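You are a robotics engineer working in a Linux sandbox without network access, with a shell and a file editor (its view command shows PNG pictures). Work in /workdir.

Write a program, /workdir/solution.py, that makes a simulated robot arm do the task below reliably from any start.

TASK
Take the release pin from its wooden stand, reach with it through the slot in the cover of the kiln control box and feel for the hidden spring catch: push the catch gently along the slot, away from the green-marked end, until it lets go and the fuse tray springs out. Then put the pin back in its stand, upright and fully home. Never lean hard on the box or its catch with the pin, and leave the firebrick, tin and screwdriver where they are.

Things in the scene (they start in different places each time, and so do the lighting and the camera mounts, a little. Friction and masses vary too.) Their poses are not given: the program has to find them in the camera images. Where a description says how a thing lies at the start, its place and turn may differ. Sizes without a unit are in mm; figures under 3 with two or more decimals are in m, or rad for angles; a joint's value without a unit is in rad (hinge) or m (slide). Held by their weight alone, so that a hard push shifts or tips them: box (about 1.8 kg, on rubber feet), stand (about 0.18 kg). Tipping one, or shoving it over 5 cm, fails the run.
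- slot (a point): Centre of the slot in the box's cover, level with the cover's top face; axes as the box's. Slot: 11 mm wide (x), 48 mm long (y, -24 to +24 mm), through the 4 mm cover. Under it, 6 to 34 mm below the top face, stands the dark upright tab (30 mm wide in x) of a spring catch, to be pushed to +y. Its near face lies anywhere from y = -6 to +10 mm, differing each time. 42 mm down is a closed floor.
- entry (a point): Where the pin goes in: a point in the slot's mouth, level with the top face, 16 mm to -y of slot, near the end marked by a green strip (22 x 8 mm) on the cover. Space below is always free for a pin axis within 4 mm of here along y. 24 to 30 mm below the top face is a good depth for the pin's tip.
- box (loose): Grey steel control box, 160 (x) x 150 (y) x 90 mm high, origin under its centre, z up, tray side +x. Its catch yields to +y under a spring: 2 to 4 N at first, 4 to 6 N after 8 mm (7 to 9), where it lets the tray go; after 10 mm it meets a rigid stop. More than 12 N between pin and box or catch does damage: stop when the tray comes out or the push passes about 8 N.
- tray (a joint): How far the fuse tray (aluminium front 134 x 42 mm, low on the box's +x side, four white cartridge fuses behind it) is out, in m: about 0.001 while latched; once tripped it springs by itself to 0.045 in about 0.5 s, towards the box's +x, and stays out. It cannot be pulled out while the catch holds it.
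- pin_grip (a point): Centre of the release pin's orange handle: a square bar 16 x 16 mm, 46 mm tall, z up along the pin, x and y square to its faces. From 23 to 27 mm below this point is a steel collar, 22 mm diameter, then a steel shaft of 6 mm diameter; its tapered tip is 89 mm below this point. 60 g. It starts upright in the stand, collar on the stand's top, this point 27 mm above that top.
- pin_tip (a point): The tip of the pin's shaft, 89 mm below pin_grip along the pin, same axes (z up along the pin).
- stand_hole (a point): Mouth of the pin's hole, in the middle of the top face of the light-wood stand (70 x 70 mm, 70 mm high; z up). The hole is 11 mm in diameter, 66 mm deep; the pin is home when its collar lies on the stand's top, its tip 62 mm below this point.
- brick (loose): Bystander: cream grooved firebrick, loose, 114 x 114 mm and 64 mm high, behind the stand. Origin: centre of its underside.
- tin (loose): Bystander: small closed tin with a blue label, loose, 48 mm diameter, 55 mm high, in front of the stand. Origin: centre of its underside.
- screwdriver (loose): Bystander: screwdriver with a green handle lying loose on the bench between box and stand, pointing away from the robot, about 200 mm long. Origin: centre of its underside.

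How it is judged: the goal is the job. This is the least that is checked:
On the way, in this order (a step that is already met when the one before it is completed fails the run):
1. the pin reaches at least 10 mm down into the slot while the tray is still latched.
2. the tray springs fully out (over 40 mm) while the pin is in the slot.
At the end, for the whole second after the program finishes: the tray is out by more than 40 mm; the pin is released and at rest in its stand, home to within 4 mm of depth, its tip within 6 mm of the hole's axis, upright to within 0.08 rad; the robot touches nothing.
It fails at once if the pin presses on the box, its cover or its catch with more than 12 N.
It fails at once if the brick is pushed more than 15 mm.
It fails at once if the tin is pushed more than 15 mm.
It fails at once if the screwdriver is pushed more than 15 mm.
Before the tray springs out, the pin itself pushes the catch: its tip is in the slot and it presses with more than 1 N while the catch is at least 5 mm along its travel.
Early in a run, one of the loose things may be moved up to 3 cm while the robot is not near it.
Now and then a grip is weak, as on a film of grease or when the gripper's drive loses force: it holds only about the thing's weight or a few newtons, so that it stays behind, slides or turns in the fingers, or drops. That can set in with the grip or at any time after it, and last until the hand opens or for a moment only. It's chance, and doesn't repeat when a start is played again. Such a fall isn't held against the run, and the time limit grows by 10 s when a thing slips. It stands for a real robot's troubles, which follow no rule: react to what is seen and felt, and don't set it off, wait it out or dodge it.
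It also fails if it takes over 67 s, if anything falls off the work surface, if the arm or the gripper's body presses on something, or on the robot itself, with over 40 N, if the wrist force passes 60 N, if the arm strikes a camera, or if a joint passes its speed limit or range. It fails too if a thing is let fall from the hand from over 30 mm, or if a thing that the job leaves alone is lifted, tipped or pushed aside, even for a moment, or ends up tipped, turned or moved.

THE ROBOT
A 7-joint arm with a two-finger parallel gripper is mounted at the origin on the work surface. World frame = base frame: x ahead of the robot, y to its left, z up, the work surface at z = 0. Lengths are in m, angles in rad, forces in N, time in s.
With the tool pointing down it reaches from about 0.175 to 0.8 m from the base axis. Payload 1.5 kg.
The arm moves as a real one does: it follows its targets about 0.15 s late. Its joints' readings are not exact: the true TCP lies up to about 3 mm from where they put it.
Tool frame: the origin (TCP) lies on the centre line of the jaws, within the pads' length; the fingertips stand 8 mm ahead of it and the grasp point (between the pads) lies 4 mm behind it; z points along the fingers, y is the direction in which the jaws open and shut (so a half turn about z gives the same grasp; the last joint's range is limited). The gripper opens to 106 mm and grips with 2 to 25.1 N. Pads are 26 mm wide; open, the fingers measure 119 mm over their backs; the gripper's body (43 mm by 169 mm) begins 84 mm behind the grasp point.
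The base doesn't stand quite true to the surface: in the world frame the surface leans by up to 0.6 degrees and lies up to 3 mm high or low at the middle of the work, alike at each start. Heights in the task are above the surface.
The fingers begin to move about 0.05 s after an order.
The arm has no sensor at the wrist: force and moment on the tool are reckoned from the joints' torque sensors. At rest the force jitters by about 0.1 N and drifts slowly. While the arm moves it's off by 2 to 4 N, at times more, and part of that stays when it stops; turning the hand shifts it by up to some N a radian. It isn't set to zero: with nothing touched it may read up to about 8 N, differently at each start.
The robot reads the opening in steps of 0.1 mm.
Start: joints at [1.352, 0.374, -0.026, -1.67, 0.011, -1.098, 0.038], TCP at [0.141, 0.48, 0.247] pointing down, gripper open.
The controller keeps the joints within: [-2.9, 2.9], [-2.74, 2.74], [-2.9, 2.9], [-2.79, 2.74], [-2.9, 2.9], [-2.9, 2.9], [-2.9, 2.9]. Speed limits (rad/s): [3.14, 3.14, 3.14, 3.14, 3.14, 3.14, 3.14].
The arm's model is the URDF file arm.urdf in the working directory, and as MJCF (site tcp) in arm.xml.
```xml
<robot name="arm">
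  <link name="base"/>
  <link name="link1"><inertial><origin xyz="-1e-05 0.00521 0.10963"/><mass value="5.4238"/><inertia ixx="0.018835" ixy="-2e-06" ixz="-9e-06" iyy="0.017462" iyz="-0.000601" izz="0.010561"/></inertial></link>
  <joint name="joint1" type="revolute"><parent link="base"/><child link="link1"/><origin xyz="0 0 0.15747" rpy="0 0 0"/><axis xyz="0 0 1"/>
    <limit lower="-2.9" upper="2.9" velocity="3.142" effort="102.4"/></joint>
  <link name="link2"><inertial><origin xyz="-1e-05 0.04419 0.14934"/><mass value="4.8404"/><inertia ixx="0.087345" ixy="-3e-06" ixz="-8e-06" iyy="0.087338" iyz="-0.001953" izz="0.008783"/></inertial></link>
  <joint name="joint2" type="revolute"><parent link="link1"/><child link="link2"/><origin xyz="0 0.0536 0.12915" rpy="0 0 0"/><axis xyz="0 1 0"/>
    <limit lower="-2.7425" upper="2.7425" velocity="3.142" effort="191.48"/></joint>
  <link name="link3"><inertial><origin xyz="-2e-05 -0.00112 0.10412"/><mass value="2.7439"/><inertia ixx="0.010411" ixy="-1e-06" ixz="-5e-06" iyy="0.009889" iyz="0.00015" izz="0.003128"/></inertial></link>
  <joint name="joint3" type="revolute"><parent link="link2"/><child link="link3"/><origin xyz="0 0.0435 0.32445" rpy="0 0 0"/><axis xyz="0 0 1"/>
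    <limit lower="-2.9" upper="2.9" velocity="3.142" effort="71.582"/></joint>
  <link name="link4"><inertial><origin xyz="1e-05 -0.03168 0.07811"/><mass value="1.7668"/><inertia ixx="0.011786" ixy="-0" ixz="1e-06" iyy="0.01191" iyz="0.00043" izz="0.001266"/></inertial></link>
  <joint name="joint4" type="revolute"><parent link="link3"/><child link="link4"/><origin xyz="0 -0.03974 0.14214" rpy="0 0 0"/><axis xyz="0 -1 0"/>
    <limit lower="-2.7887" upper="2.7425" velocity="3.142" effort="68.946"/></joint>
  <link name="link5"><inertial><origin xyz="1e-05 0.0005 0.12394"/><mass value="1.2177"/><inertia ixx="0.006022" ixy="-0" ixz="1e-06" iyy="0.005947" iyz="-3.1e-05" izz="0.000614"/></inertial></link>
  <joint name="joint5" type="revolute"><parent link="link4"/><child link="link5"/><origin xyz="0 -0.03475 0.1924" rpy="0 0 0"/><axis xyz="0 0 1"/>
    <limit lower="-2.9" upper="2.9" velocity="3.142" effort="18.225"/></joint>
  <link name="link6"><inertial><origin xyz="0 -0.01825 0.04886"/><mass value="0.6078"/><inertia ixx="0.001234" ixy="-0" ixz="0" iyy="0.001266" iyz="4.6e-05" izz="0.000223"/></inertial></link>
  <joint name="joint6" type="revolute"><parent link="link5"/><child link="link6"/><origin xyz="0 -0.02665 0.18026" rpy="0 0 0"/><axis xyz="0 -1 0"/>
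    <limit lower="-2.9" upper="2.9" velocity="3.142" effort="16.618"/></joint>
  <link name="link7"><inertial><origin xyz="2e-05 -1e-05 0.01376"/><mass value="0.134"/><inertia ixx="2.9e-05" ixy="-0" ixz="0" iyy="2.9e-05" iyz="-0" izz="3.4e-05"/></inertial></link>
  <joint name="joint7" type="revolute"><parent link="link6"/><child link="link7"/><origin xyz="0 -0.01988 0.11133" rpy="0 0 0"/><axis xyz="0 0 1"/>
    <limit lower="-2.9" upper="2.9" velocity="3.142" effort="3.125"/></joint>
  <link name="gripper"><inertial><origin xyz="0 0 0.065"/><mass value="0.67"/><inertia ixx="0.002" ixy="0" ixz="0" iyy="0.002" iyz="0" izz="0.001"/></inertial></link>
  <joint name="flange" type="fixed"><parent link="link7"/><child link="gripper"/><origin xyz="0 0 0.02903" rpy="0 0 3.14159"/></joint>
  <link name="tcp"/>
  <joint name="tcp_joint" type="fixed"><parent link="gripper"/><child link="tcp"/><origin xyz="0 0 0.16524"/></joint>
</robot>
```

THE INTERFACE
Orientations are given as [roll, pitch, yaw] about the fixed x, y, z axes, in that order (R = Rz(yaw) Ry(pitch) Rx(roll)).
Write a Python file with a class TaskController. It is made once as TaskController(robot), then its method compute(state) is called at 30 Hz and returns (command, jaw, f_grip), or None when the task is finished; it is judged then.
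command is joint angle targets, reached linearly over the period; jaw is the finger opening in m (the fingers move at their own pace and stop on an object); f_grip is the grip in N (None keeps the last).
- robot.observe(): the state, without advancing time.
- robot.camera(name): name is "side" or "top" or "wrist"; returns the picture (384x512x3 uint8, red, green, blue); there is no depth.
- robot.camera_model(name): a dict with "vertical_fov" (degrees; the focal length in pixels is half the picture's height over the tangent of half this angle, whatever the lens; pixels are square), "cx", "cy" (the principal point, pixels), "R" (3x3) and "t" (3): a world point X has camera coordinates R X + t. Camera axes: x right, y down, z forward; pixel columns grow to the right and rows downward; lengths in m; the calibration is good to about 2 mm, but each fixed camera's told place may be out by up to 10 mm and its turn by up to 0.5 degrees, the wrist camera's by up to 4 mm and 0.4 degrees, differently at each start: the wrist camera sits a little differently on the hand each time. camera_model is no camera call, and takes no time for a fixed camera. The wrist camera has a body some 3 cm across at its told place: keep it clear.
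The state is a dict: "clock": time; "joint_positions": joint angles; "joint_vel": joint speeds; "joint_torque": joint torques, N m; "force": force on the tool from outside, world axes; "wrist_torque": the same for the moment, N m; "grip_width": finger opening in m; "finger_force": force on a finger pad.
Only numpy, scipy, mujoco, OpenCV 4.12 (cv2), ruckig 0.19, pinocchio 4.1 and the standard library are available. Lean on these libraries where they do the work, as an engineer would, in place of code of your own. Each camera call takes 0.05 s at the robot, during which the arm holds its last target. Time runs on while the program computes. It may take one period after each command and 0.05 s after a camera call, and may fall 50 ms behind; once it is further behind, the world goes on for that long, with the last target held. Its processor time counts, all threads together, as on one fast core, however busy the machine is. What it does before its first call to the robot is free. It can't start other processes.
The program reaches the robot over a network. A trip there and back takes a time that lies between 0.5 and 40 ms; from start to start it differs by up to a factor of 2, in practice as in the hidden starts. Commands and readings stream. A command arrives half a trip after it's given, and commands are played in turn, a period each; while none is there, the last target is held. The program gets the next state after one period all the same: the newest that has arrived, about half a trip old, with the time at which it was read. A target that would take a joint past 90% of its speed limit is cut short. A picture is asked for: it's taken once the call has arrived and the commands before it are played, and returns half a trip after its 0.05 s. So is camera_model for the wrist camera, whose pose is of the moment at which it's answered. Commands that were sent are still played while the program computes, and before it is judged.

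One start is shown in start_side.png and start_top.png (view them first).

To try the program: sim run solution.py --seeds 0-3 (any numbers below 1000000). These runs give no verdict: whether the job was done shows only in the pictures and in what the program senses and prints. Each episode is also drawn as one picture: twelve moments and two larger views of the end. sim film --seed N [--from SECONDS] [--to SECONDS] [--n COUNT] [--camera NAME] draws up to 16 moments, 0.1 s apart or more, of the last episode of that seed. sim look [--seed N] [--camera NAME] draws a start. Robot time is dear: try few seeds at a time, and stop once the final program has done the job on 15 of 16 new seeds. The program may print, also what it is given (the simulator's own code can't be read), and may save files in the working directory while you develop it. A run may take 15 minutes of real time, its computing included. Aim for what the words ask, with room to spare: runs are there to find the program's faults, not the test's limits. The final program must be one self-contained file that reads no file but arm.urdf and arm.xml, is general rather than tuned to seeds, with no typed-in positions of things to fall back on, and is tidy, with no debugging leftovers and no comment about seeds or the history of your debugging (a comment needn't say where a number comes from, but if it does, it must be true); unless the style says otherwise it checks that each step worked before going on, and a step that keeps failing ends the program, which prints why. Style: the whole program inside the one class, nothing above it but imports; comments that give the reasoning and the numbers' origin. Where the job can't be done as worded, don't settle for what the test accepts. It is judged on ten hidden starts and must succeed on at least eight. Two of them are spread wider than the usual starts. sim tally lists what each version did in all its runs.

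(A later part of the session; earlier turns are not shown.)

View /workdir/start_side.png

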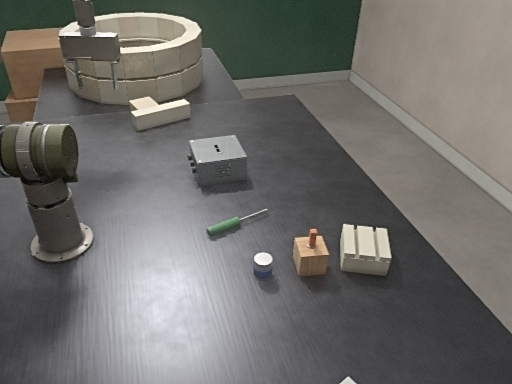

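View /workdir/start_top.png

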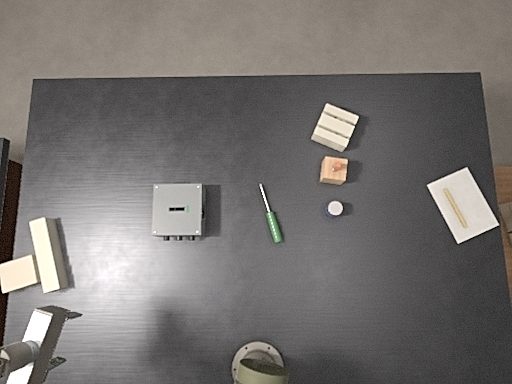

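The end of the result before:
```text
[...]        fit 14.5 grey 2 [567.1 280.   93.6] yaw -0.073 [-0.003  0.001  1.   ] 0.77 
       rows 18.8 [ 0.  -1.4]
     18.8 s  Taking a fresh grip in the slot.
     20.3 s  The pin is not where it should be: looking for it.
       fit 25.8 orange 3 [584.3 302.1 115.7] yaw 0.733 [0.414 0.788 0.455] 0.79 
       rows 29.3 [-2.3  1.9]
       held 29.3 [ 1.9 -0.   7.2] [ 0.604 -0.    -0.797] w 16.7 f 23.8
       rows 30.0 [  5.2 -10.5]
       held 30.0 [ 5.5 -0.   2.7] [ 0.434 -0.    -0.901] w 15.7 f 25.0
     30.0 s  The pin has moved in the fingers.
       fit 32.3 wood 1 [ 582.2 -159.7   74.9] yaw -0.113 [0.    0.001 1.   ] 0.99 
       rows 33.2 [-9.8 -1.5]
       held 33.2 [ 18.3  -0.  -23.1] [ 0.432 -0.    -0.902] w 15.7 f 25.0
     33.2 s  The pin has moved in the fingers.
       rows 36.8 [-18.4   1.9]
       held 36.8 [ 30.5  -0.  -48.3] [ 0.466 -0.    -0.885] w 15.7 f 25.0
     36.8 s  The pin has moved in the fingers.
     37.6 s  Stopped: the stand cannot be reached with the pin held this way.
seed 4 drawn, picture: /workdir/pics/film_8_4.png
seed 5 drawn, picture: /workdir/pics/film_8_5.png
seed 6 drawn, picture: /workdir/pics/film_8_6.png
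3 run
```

```bash
cd /workdir; sim film --seed 5 --from 15.3 --to 17.5 --n 12 --camera wrist; python dev/show.py 42353 3,8,9,10,11,12,13,14,15,16,17,18,19,20,21
```

View /workdir/m.png

```text
picture: /workdir/pics/part_0_5.png
29 [0.1, 2.3, 4.3, 6.8, 7.4, 10.4, 11.2, 15.4, 19.5, 20.9, 22.0, 24.5, 25.2, 27.2, 28.1, 31.6, 32.2, 33.2, 36.2, 37.6, 39.0, 43.4, 44.2, 45.9, 46.0, 47.1, 47.9, 50.4, 50.9]
```

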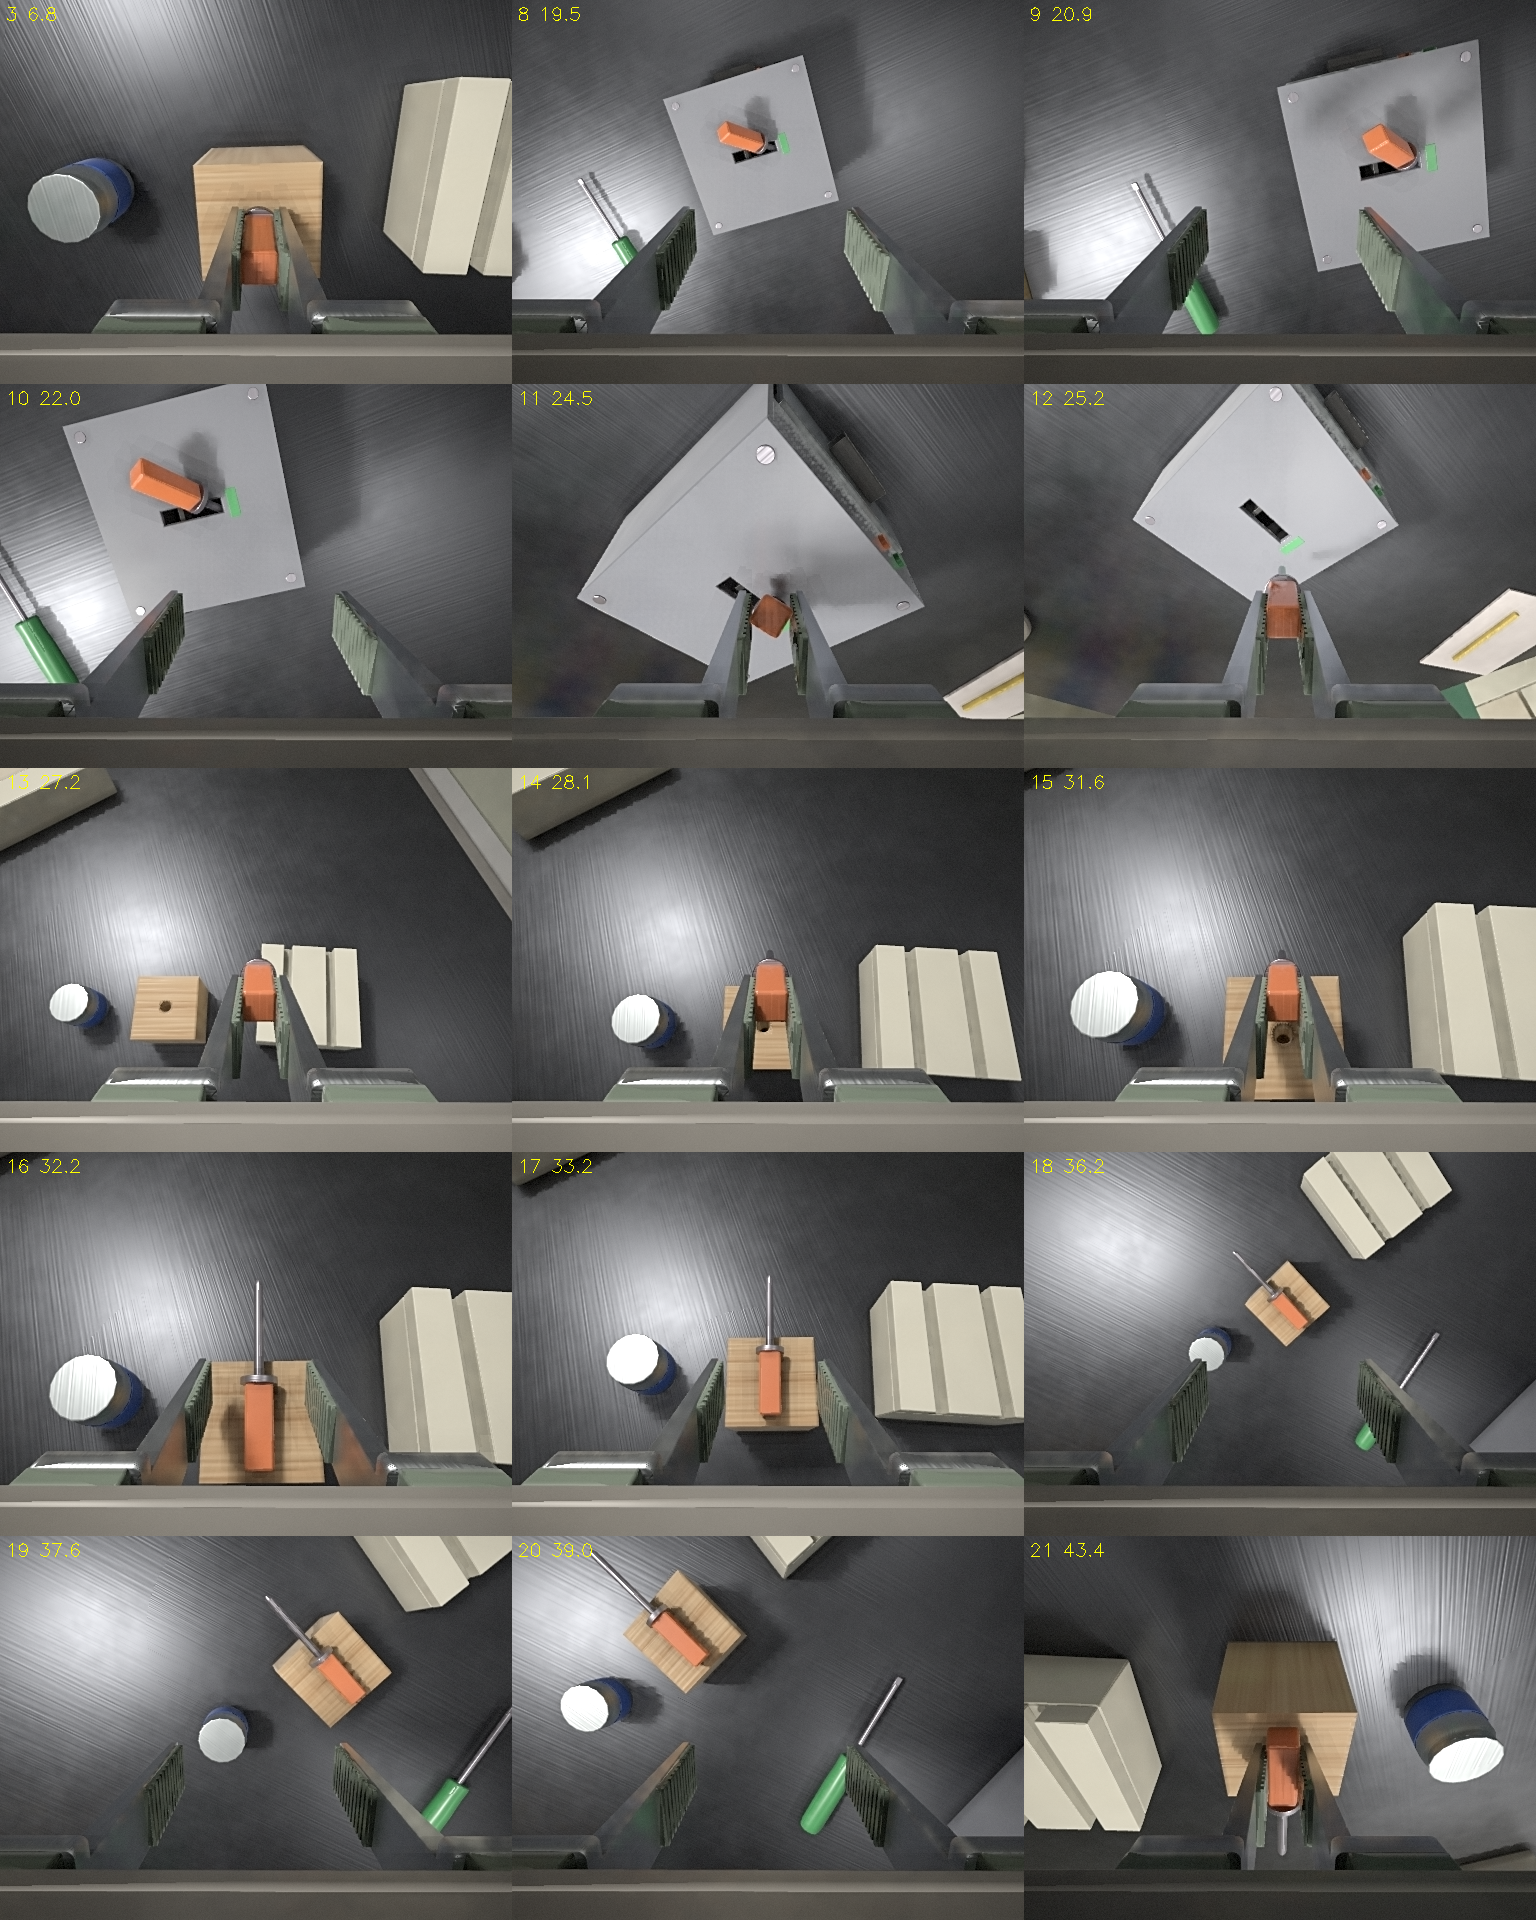

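View /workdir/pics/part_0_5.png

```bash
cd /workdir; cat > dev/r.py <<'E'
import pickle,sys,numpy as np,cv2
sys.path.insert(0,'.'); from solution import TaskController as C
np.set_printoptions(precision=1,suppress=True,linewidth=220)
rows=[]
for id,idx in (('46411',(5,6,7,8,9,10,-3,-2)),('35679',(5,6,7,8,9,10,-3,-2)),('47732',(3,4,5,6,7,-5,-4,-3)),('42353',(3,4,5,6,7)),('56673',(3,4,5,6,7,8,9))):
    log,shots,keep,cams=pickle.load(open('dev/log_%s.pkl'%id,'rb'))
    class R: observe=lambda:log[0][0]
    c=C.__new__(C); c.__dict__.update(keep); c.handle=c.cuboid((0,0,0),(.016,.016,.046))
    held=c.frame((0,0,-.009),(np.pi,0,0)); e=c.expected_rows(held); col=round(c.project({"camera": c.mount, "K": c.K}, held[:3, 3])[0])
    print(id,e); ims=[]
    for i in idx:
        im=shots[i]['img'].astype(np.float32); s=im[:,col-7:col+8].mean(1); r,g,b=s.T; t=r+g+b+30
        out=[]
        for ch in (np.minimum(r-2*g+b,r-g),r-g,r-b,(r-g)/t,np.log((r+10)/(g+10)),np.log((r+10)/(b+10))):
            sl=np.gradient(ch)
            for end,sign in zip(e,(1,-1)):
                near=np.arange(int(end)-5,int(end)+6); w=np.maximum(sign*sl[near]-.6*(sign*sl[near]).max(),0)+1e-9
                out.append(w@near/w.sum()-end)
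        print('  ',np.array(out).reshape(-1,2).T.ravel())
        a=int(e[0]);b=int(e[1])
        ims.append(np.vstack([shots[i]['img'][a-22:a+8,col-18:col+18],shots[i]['img'][b-8:b+8,col-18:col+18]])[...,::-1])
    while len(ims)<8: ims.append(0*ims[0])
    rows.append(np.hstack(ims))
cv2.imwrite('m.png',cv2.resize(np.vstack(rows),None,fx=6,fy=6,interpolation=cv2.INTER_NEAREST))
E
python dev/r.py
```

View /workdir/m.png

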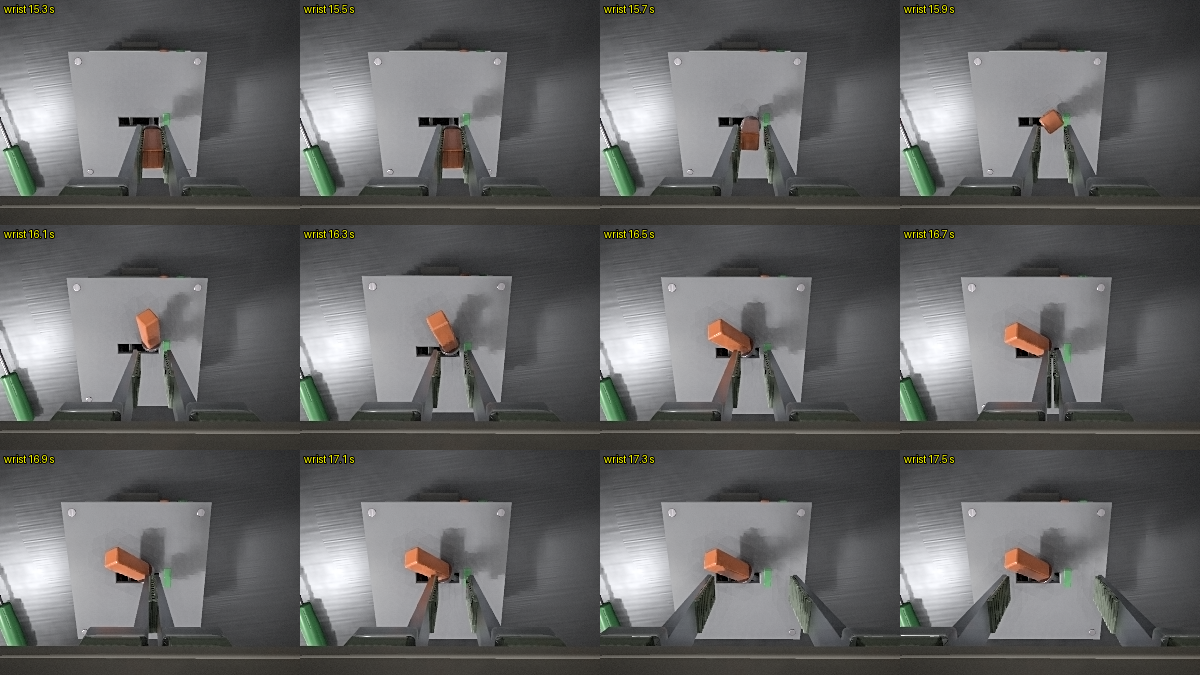

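```text
46411 [220.8 297.3]
   [ 0.3  0.5  0.6  0.4  0.3  0.5 -2.8 -3.8 -3.8 -4.3 -4.1 -4.3]
   [-0.1  0.1  0.2  0.4  0.2  0.5 -3.  -3.8 -3.8 -4.1 -4.  -4.1]
   [-1.1  0.1  0.2  0.2  0.2  0.3 -4.3 -4.4 -4.3 -4.7 -4.7 -4.7]
   [ 0.1 -0.  -0.1 -0.7 -1.  -0.7 -3.2 -4.  -4.  -5.  -5.  -5. ]
   [-0.2 -0.1 -0.1 -0.6 -1.  -0.5 -3.  -3.9 -3.9 -5.  -5.  -5. ]
   [-0.2 -0.1 -0.  -0.3 -0.6 -0.3 -3.1 -4.  -4.  -4.9 -4.8 -4.9]
   [-0.3  0.   0.1  0.1 -0.   0.3 -3.  -3.8 -3.8 -4.4 -4.3 -4.4]
   [-0.4  0.2  0.2  0.3  0.2  0.4 -2.7 -3.8 -3.8 -4.  -3.8 -3.9]
35679 [218.4 294.3]
   [ 0.7  1.2  1.4  0.6  0.3  1.  -1.8 -2.7 -2.8 -4.1 -4.1 -4.1]
   [ 0.5  1.1  1.4  0.3 -0.2  1.2 -2.1 -2.6 -2.7 -3.7 -3.  -3.2]
   [ 0.8  1.2  1.4  2.6  2.1  2.9 -2.8 -3.  -3.1 -3.8 -3.8 -3.8]
   [ 0.7  1.1  1.2  1.4  1.2  1.6 -2.6 -3.1 -3.1 -3.9 -3.9 -3.9]
   [ 0.7  1.   1.1  1.2  1.1  1.3 -2.7 -3.1 -3.3 -3.8 -3.8 -3.9]
   [ 0.7  1.1  1.2  1.3  1.1  1.4 -3.1 -3.3 -3.3 -3.8 -3.8 -3.8]
   [ 0.7  1.2  1.6  1.   0.6  1.7 -2.3 -2.7 -2.7 -3.9 -3.9 -4. ]
   [ 1.   1.3  1.5  2.4  2.   2.7 -2.8 -3.  -3.1 -3.8 -3.8 -3.8]
47732 [216.6 292. ]
   [-0.1  0.8  1.1  0.7  0.6  0.9 -3.1 -3.1 -3.1 -1.5 -1.4 -1.5]
   [-0.1  0.6  0.8  0.8  0.6  1.  -2.  -3.1 -3.1 -1.5 -1.5 -1.6]
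   [-1.1 -0.  -0.   0.3  0.2  0.2 -3.4 -3.4 -3.5 -3.9 -3.7 -4. ]
   [-1.2 -0.1 -0.   0.  -0.1  0.1 -3.4 -3.5 -3.6 -4.3 -4.  -4.4]
   [-0.9 -0.1 -0.   0.  -0.1  0.1 -3.4 -3.6 -3.6 -4.3 -4.2 -4.4]
   [-1.   0.5  0.9  0.5  0.4  0.7 -3.4 -3.4 -3.4 -3.8 -3.6 -3.8]
   [-0.1  0.4  0.5  0.8  0.6  0.9 -4.6 -4.5 -4.4 -4.5 -4.4 -4.4]
   [-0.3  0.9  1.2  0.7  0.6  1.  -3.1 -3.  -3.  -1.4 -1.4 -1.4]
42353 [213.1 287.6]
   [ 1.3  1.7  2.   2.2  2.1  2.2 -3.3 -3.2 -3.2 -3.5 -3.4 -3.5]
   [ 1.1  1.7  2.   2.4  2.   2.8 -3.3 -3.3 -3.2 -3.3 -3.3 -3.4]
   [ 0.4  1.1  1.1 -0.1 -0.5 -0.1 -3.7 -3.1 -3.  -3.9 -3.7 -3.7]
   [ 0.   1.2  1.  -0.1 -0.8 -0.1 -3.2 -3.1 -3.  -3.9 -3.7 -3.8]
   [ 1.4  1.2  1.2 -0.1 -0.1 -0.1 -2.9 -3.2 -3.2 -3.9 -3.8 -3.9]
56673 [218.4 294.3]
   [-0.5  0.2  0.6 -1.2 -1.7  0.2 -2.2 -3.9 -3.9 -4.4 -4.2 -4.2]
   [-0.6  0.2  0.7 -0.6 -1.2  1.4 -2.5 -3.9 -3.9 -4.5 -4.3 -4.3]
   [ 2.9  3.5  3.6  3.3  3.2  3.5  1.6  0.1  0.1 -0.   0.2  0. ]
   [2.4 3.3 3.5 3.5 3.4 3.7 1.  0.2 0.2 1.  1.3 1.1]
   [-0.5  3.1  3.1  3.4  3.3  3.5  1.3 -0.3 -0.4 -0.7 -0.7 -0.7]
   [-0.6  3.1  3.1  3.5  3.4  3.5  1.4 -0.5 -0.5 -0.8 -0.8 -0.8]
   [ 0.3  3.1  3.1  3.5  3.3  3.5 -0.3 -0.3 -0.4 -0.8 -0.8 -0.8]
```

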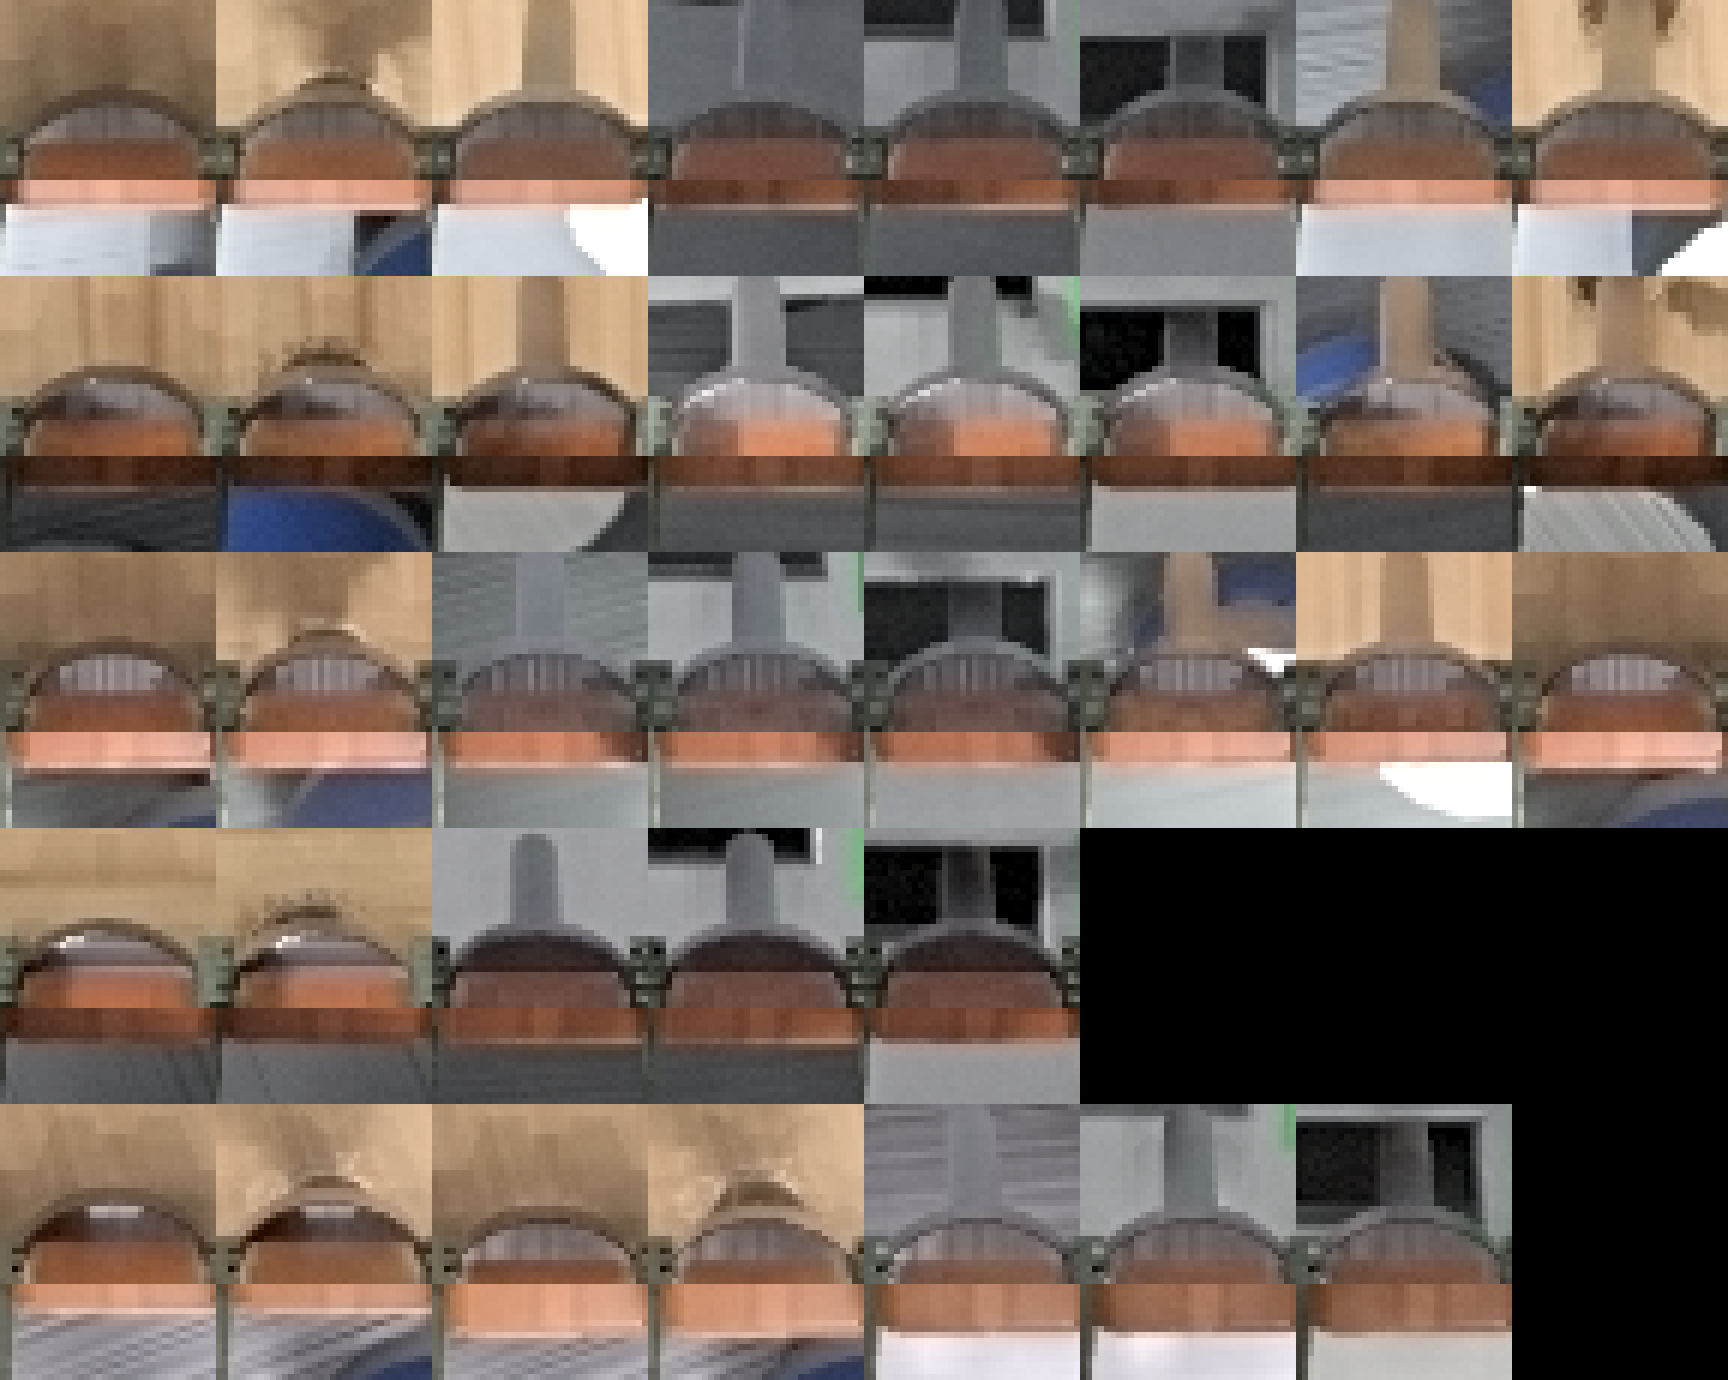

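```bash
cd /workdir; python dev/show.py 42353 21,22,23,25,26,27 z; cp m.png m2.png;  python dev/show.py 56673 -8,-7,-6,-5,-4,-3 ; python - <<'E'
import pickle,numpy as np
np.set_printoptions(linewidth=200)
log,shots,keep,cams=pickle.load(open('dev/log_42353.pkl','rb'))
for i in (23,25): print(shots[i]['img'][185:290:4,250:266].mean(1).astype(int).T)
print([(round(l[0]['clock'],2),round(l[0]['grip_width']*1e3,1),l[2]) for l in log if 15.3<l[0]['clock']<15.9 or 6.1<l[0]['clock']<6.8])
E
```

View /workdir/m2.png

View /workdir/m.png

```text
29 [0.1, 2.3, 4.3, 6.8, 7.4, 10.4, 11.2, 15.4, 19.5, 20.9, 22.0, 24.5, 25.2, 27.2, 28.1, 31.6, 32.2, 33.2, 36.2, 37.6, 39.0, 43.4, 44.2, 45.9, 46.0, 47.1, 47.9, 50.4, 50.9]
19 [0.1, 3.0, 5.0, 7.4, 8.0, 9.7, 10.3, 13.3, 14.5, 18.8, 22.9, 24.3, 25.8, 29.3, 30.0, 32.3, 33.2, 36.8, 37.6]
[[134 222 254 254 254 254 252 251 252 249 243 241 238 232 225 219 210 201 187 167  66 113  76  75  78  78  78]
 [129 173 175 176 176 177 188 174 148 144 140 139 138 134 129 126 120 114 105  99  38 103  75  74  77  77  77]
 [131 146 120 119 120 121 140 128  94  91  88  88  87  84  82  80  75  72  66  69  30 104  78  76  80  80  81]]
[[ 79 176 235 236 235 229 227 177 134 112 104 109 114 117 121 129 137 147 150 155  63 119  93  90  92  94  91]
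 [ 77 126 138 137 137 133 141 108  75  62  57  60  63  65  68  73  75  82  82  93  36 109  91  89  91  94  90]
 [ 78 103  90  89  89  86 101  77  47  39  36  38  40  41  43  47  47  52  50  67  29 110  95  93  95  97  94]]
[(6.13, 50.1, 0.05), (6.17, 50.1, 0.05), (6.2, 50.1, 0.05), (6.23, 50.1, 0.05), (6.27, 50.1, 0.05), (6.3, 50.1, 0.05), (6.33, 50.1, 0.05), (6.37, 50.1, 0.0), (6.4, 50.1, 0.0), (6.43, 50.1, 0.0), (6.47, 49.2, 0.0), (6.5, 45.2, 0.0), (6.53, 39.5, 0.0), (6.57, 32.9, 0.0), (6.6, 25.9, 0.0), (6.63, 18.6, 0.0), (6.67, 15.8, 0.0), (6.7, 15.8, 0.0), (6.73, 15.8, 0.0), (6.77, 15.8, 0.0), (15.32, 15.8, 0.0), (15.35, 15.8, 0.022), (15.47, 15.8, 0.022), (15.5, 15.8, 0.022), (15.53, 16.7, 0.022), (15.57, 19.4, 0.022), (15.6, 20.7, 0.022), (15.63, 21.3, 0.022), (15.67, 21.7, 0.022), (15.7, 21.9, 0.022), (15.73, 21.9, 0.022), (15.77, 22.0, 0.022), (15.8, 22.0, 0.022), (15.83, 22.0, 0.022), (15.87, 22.0, 0.022)]
```

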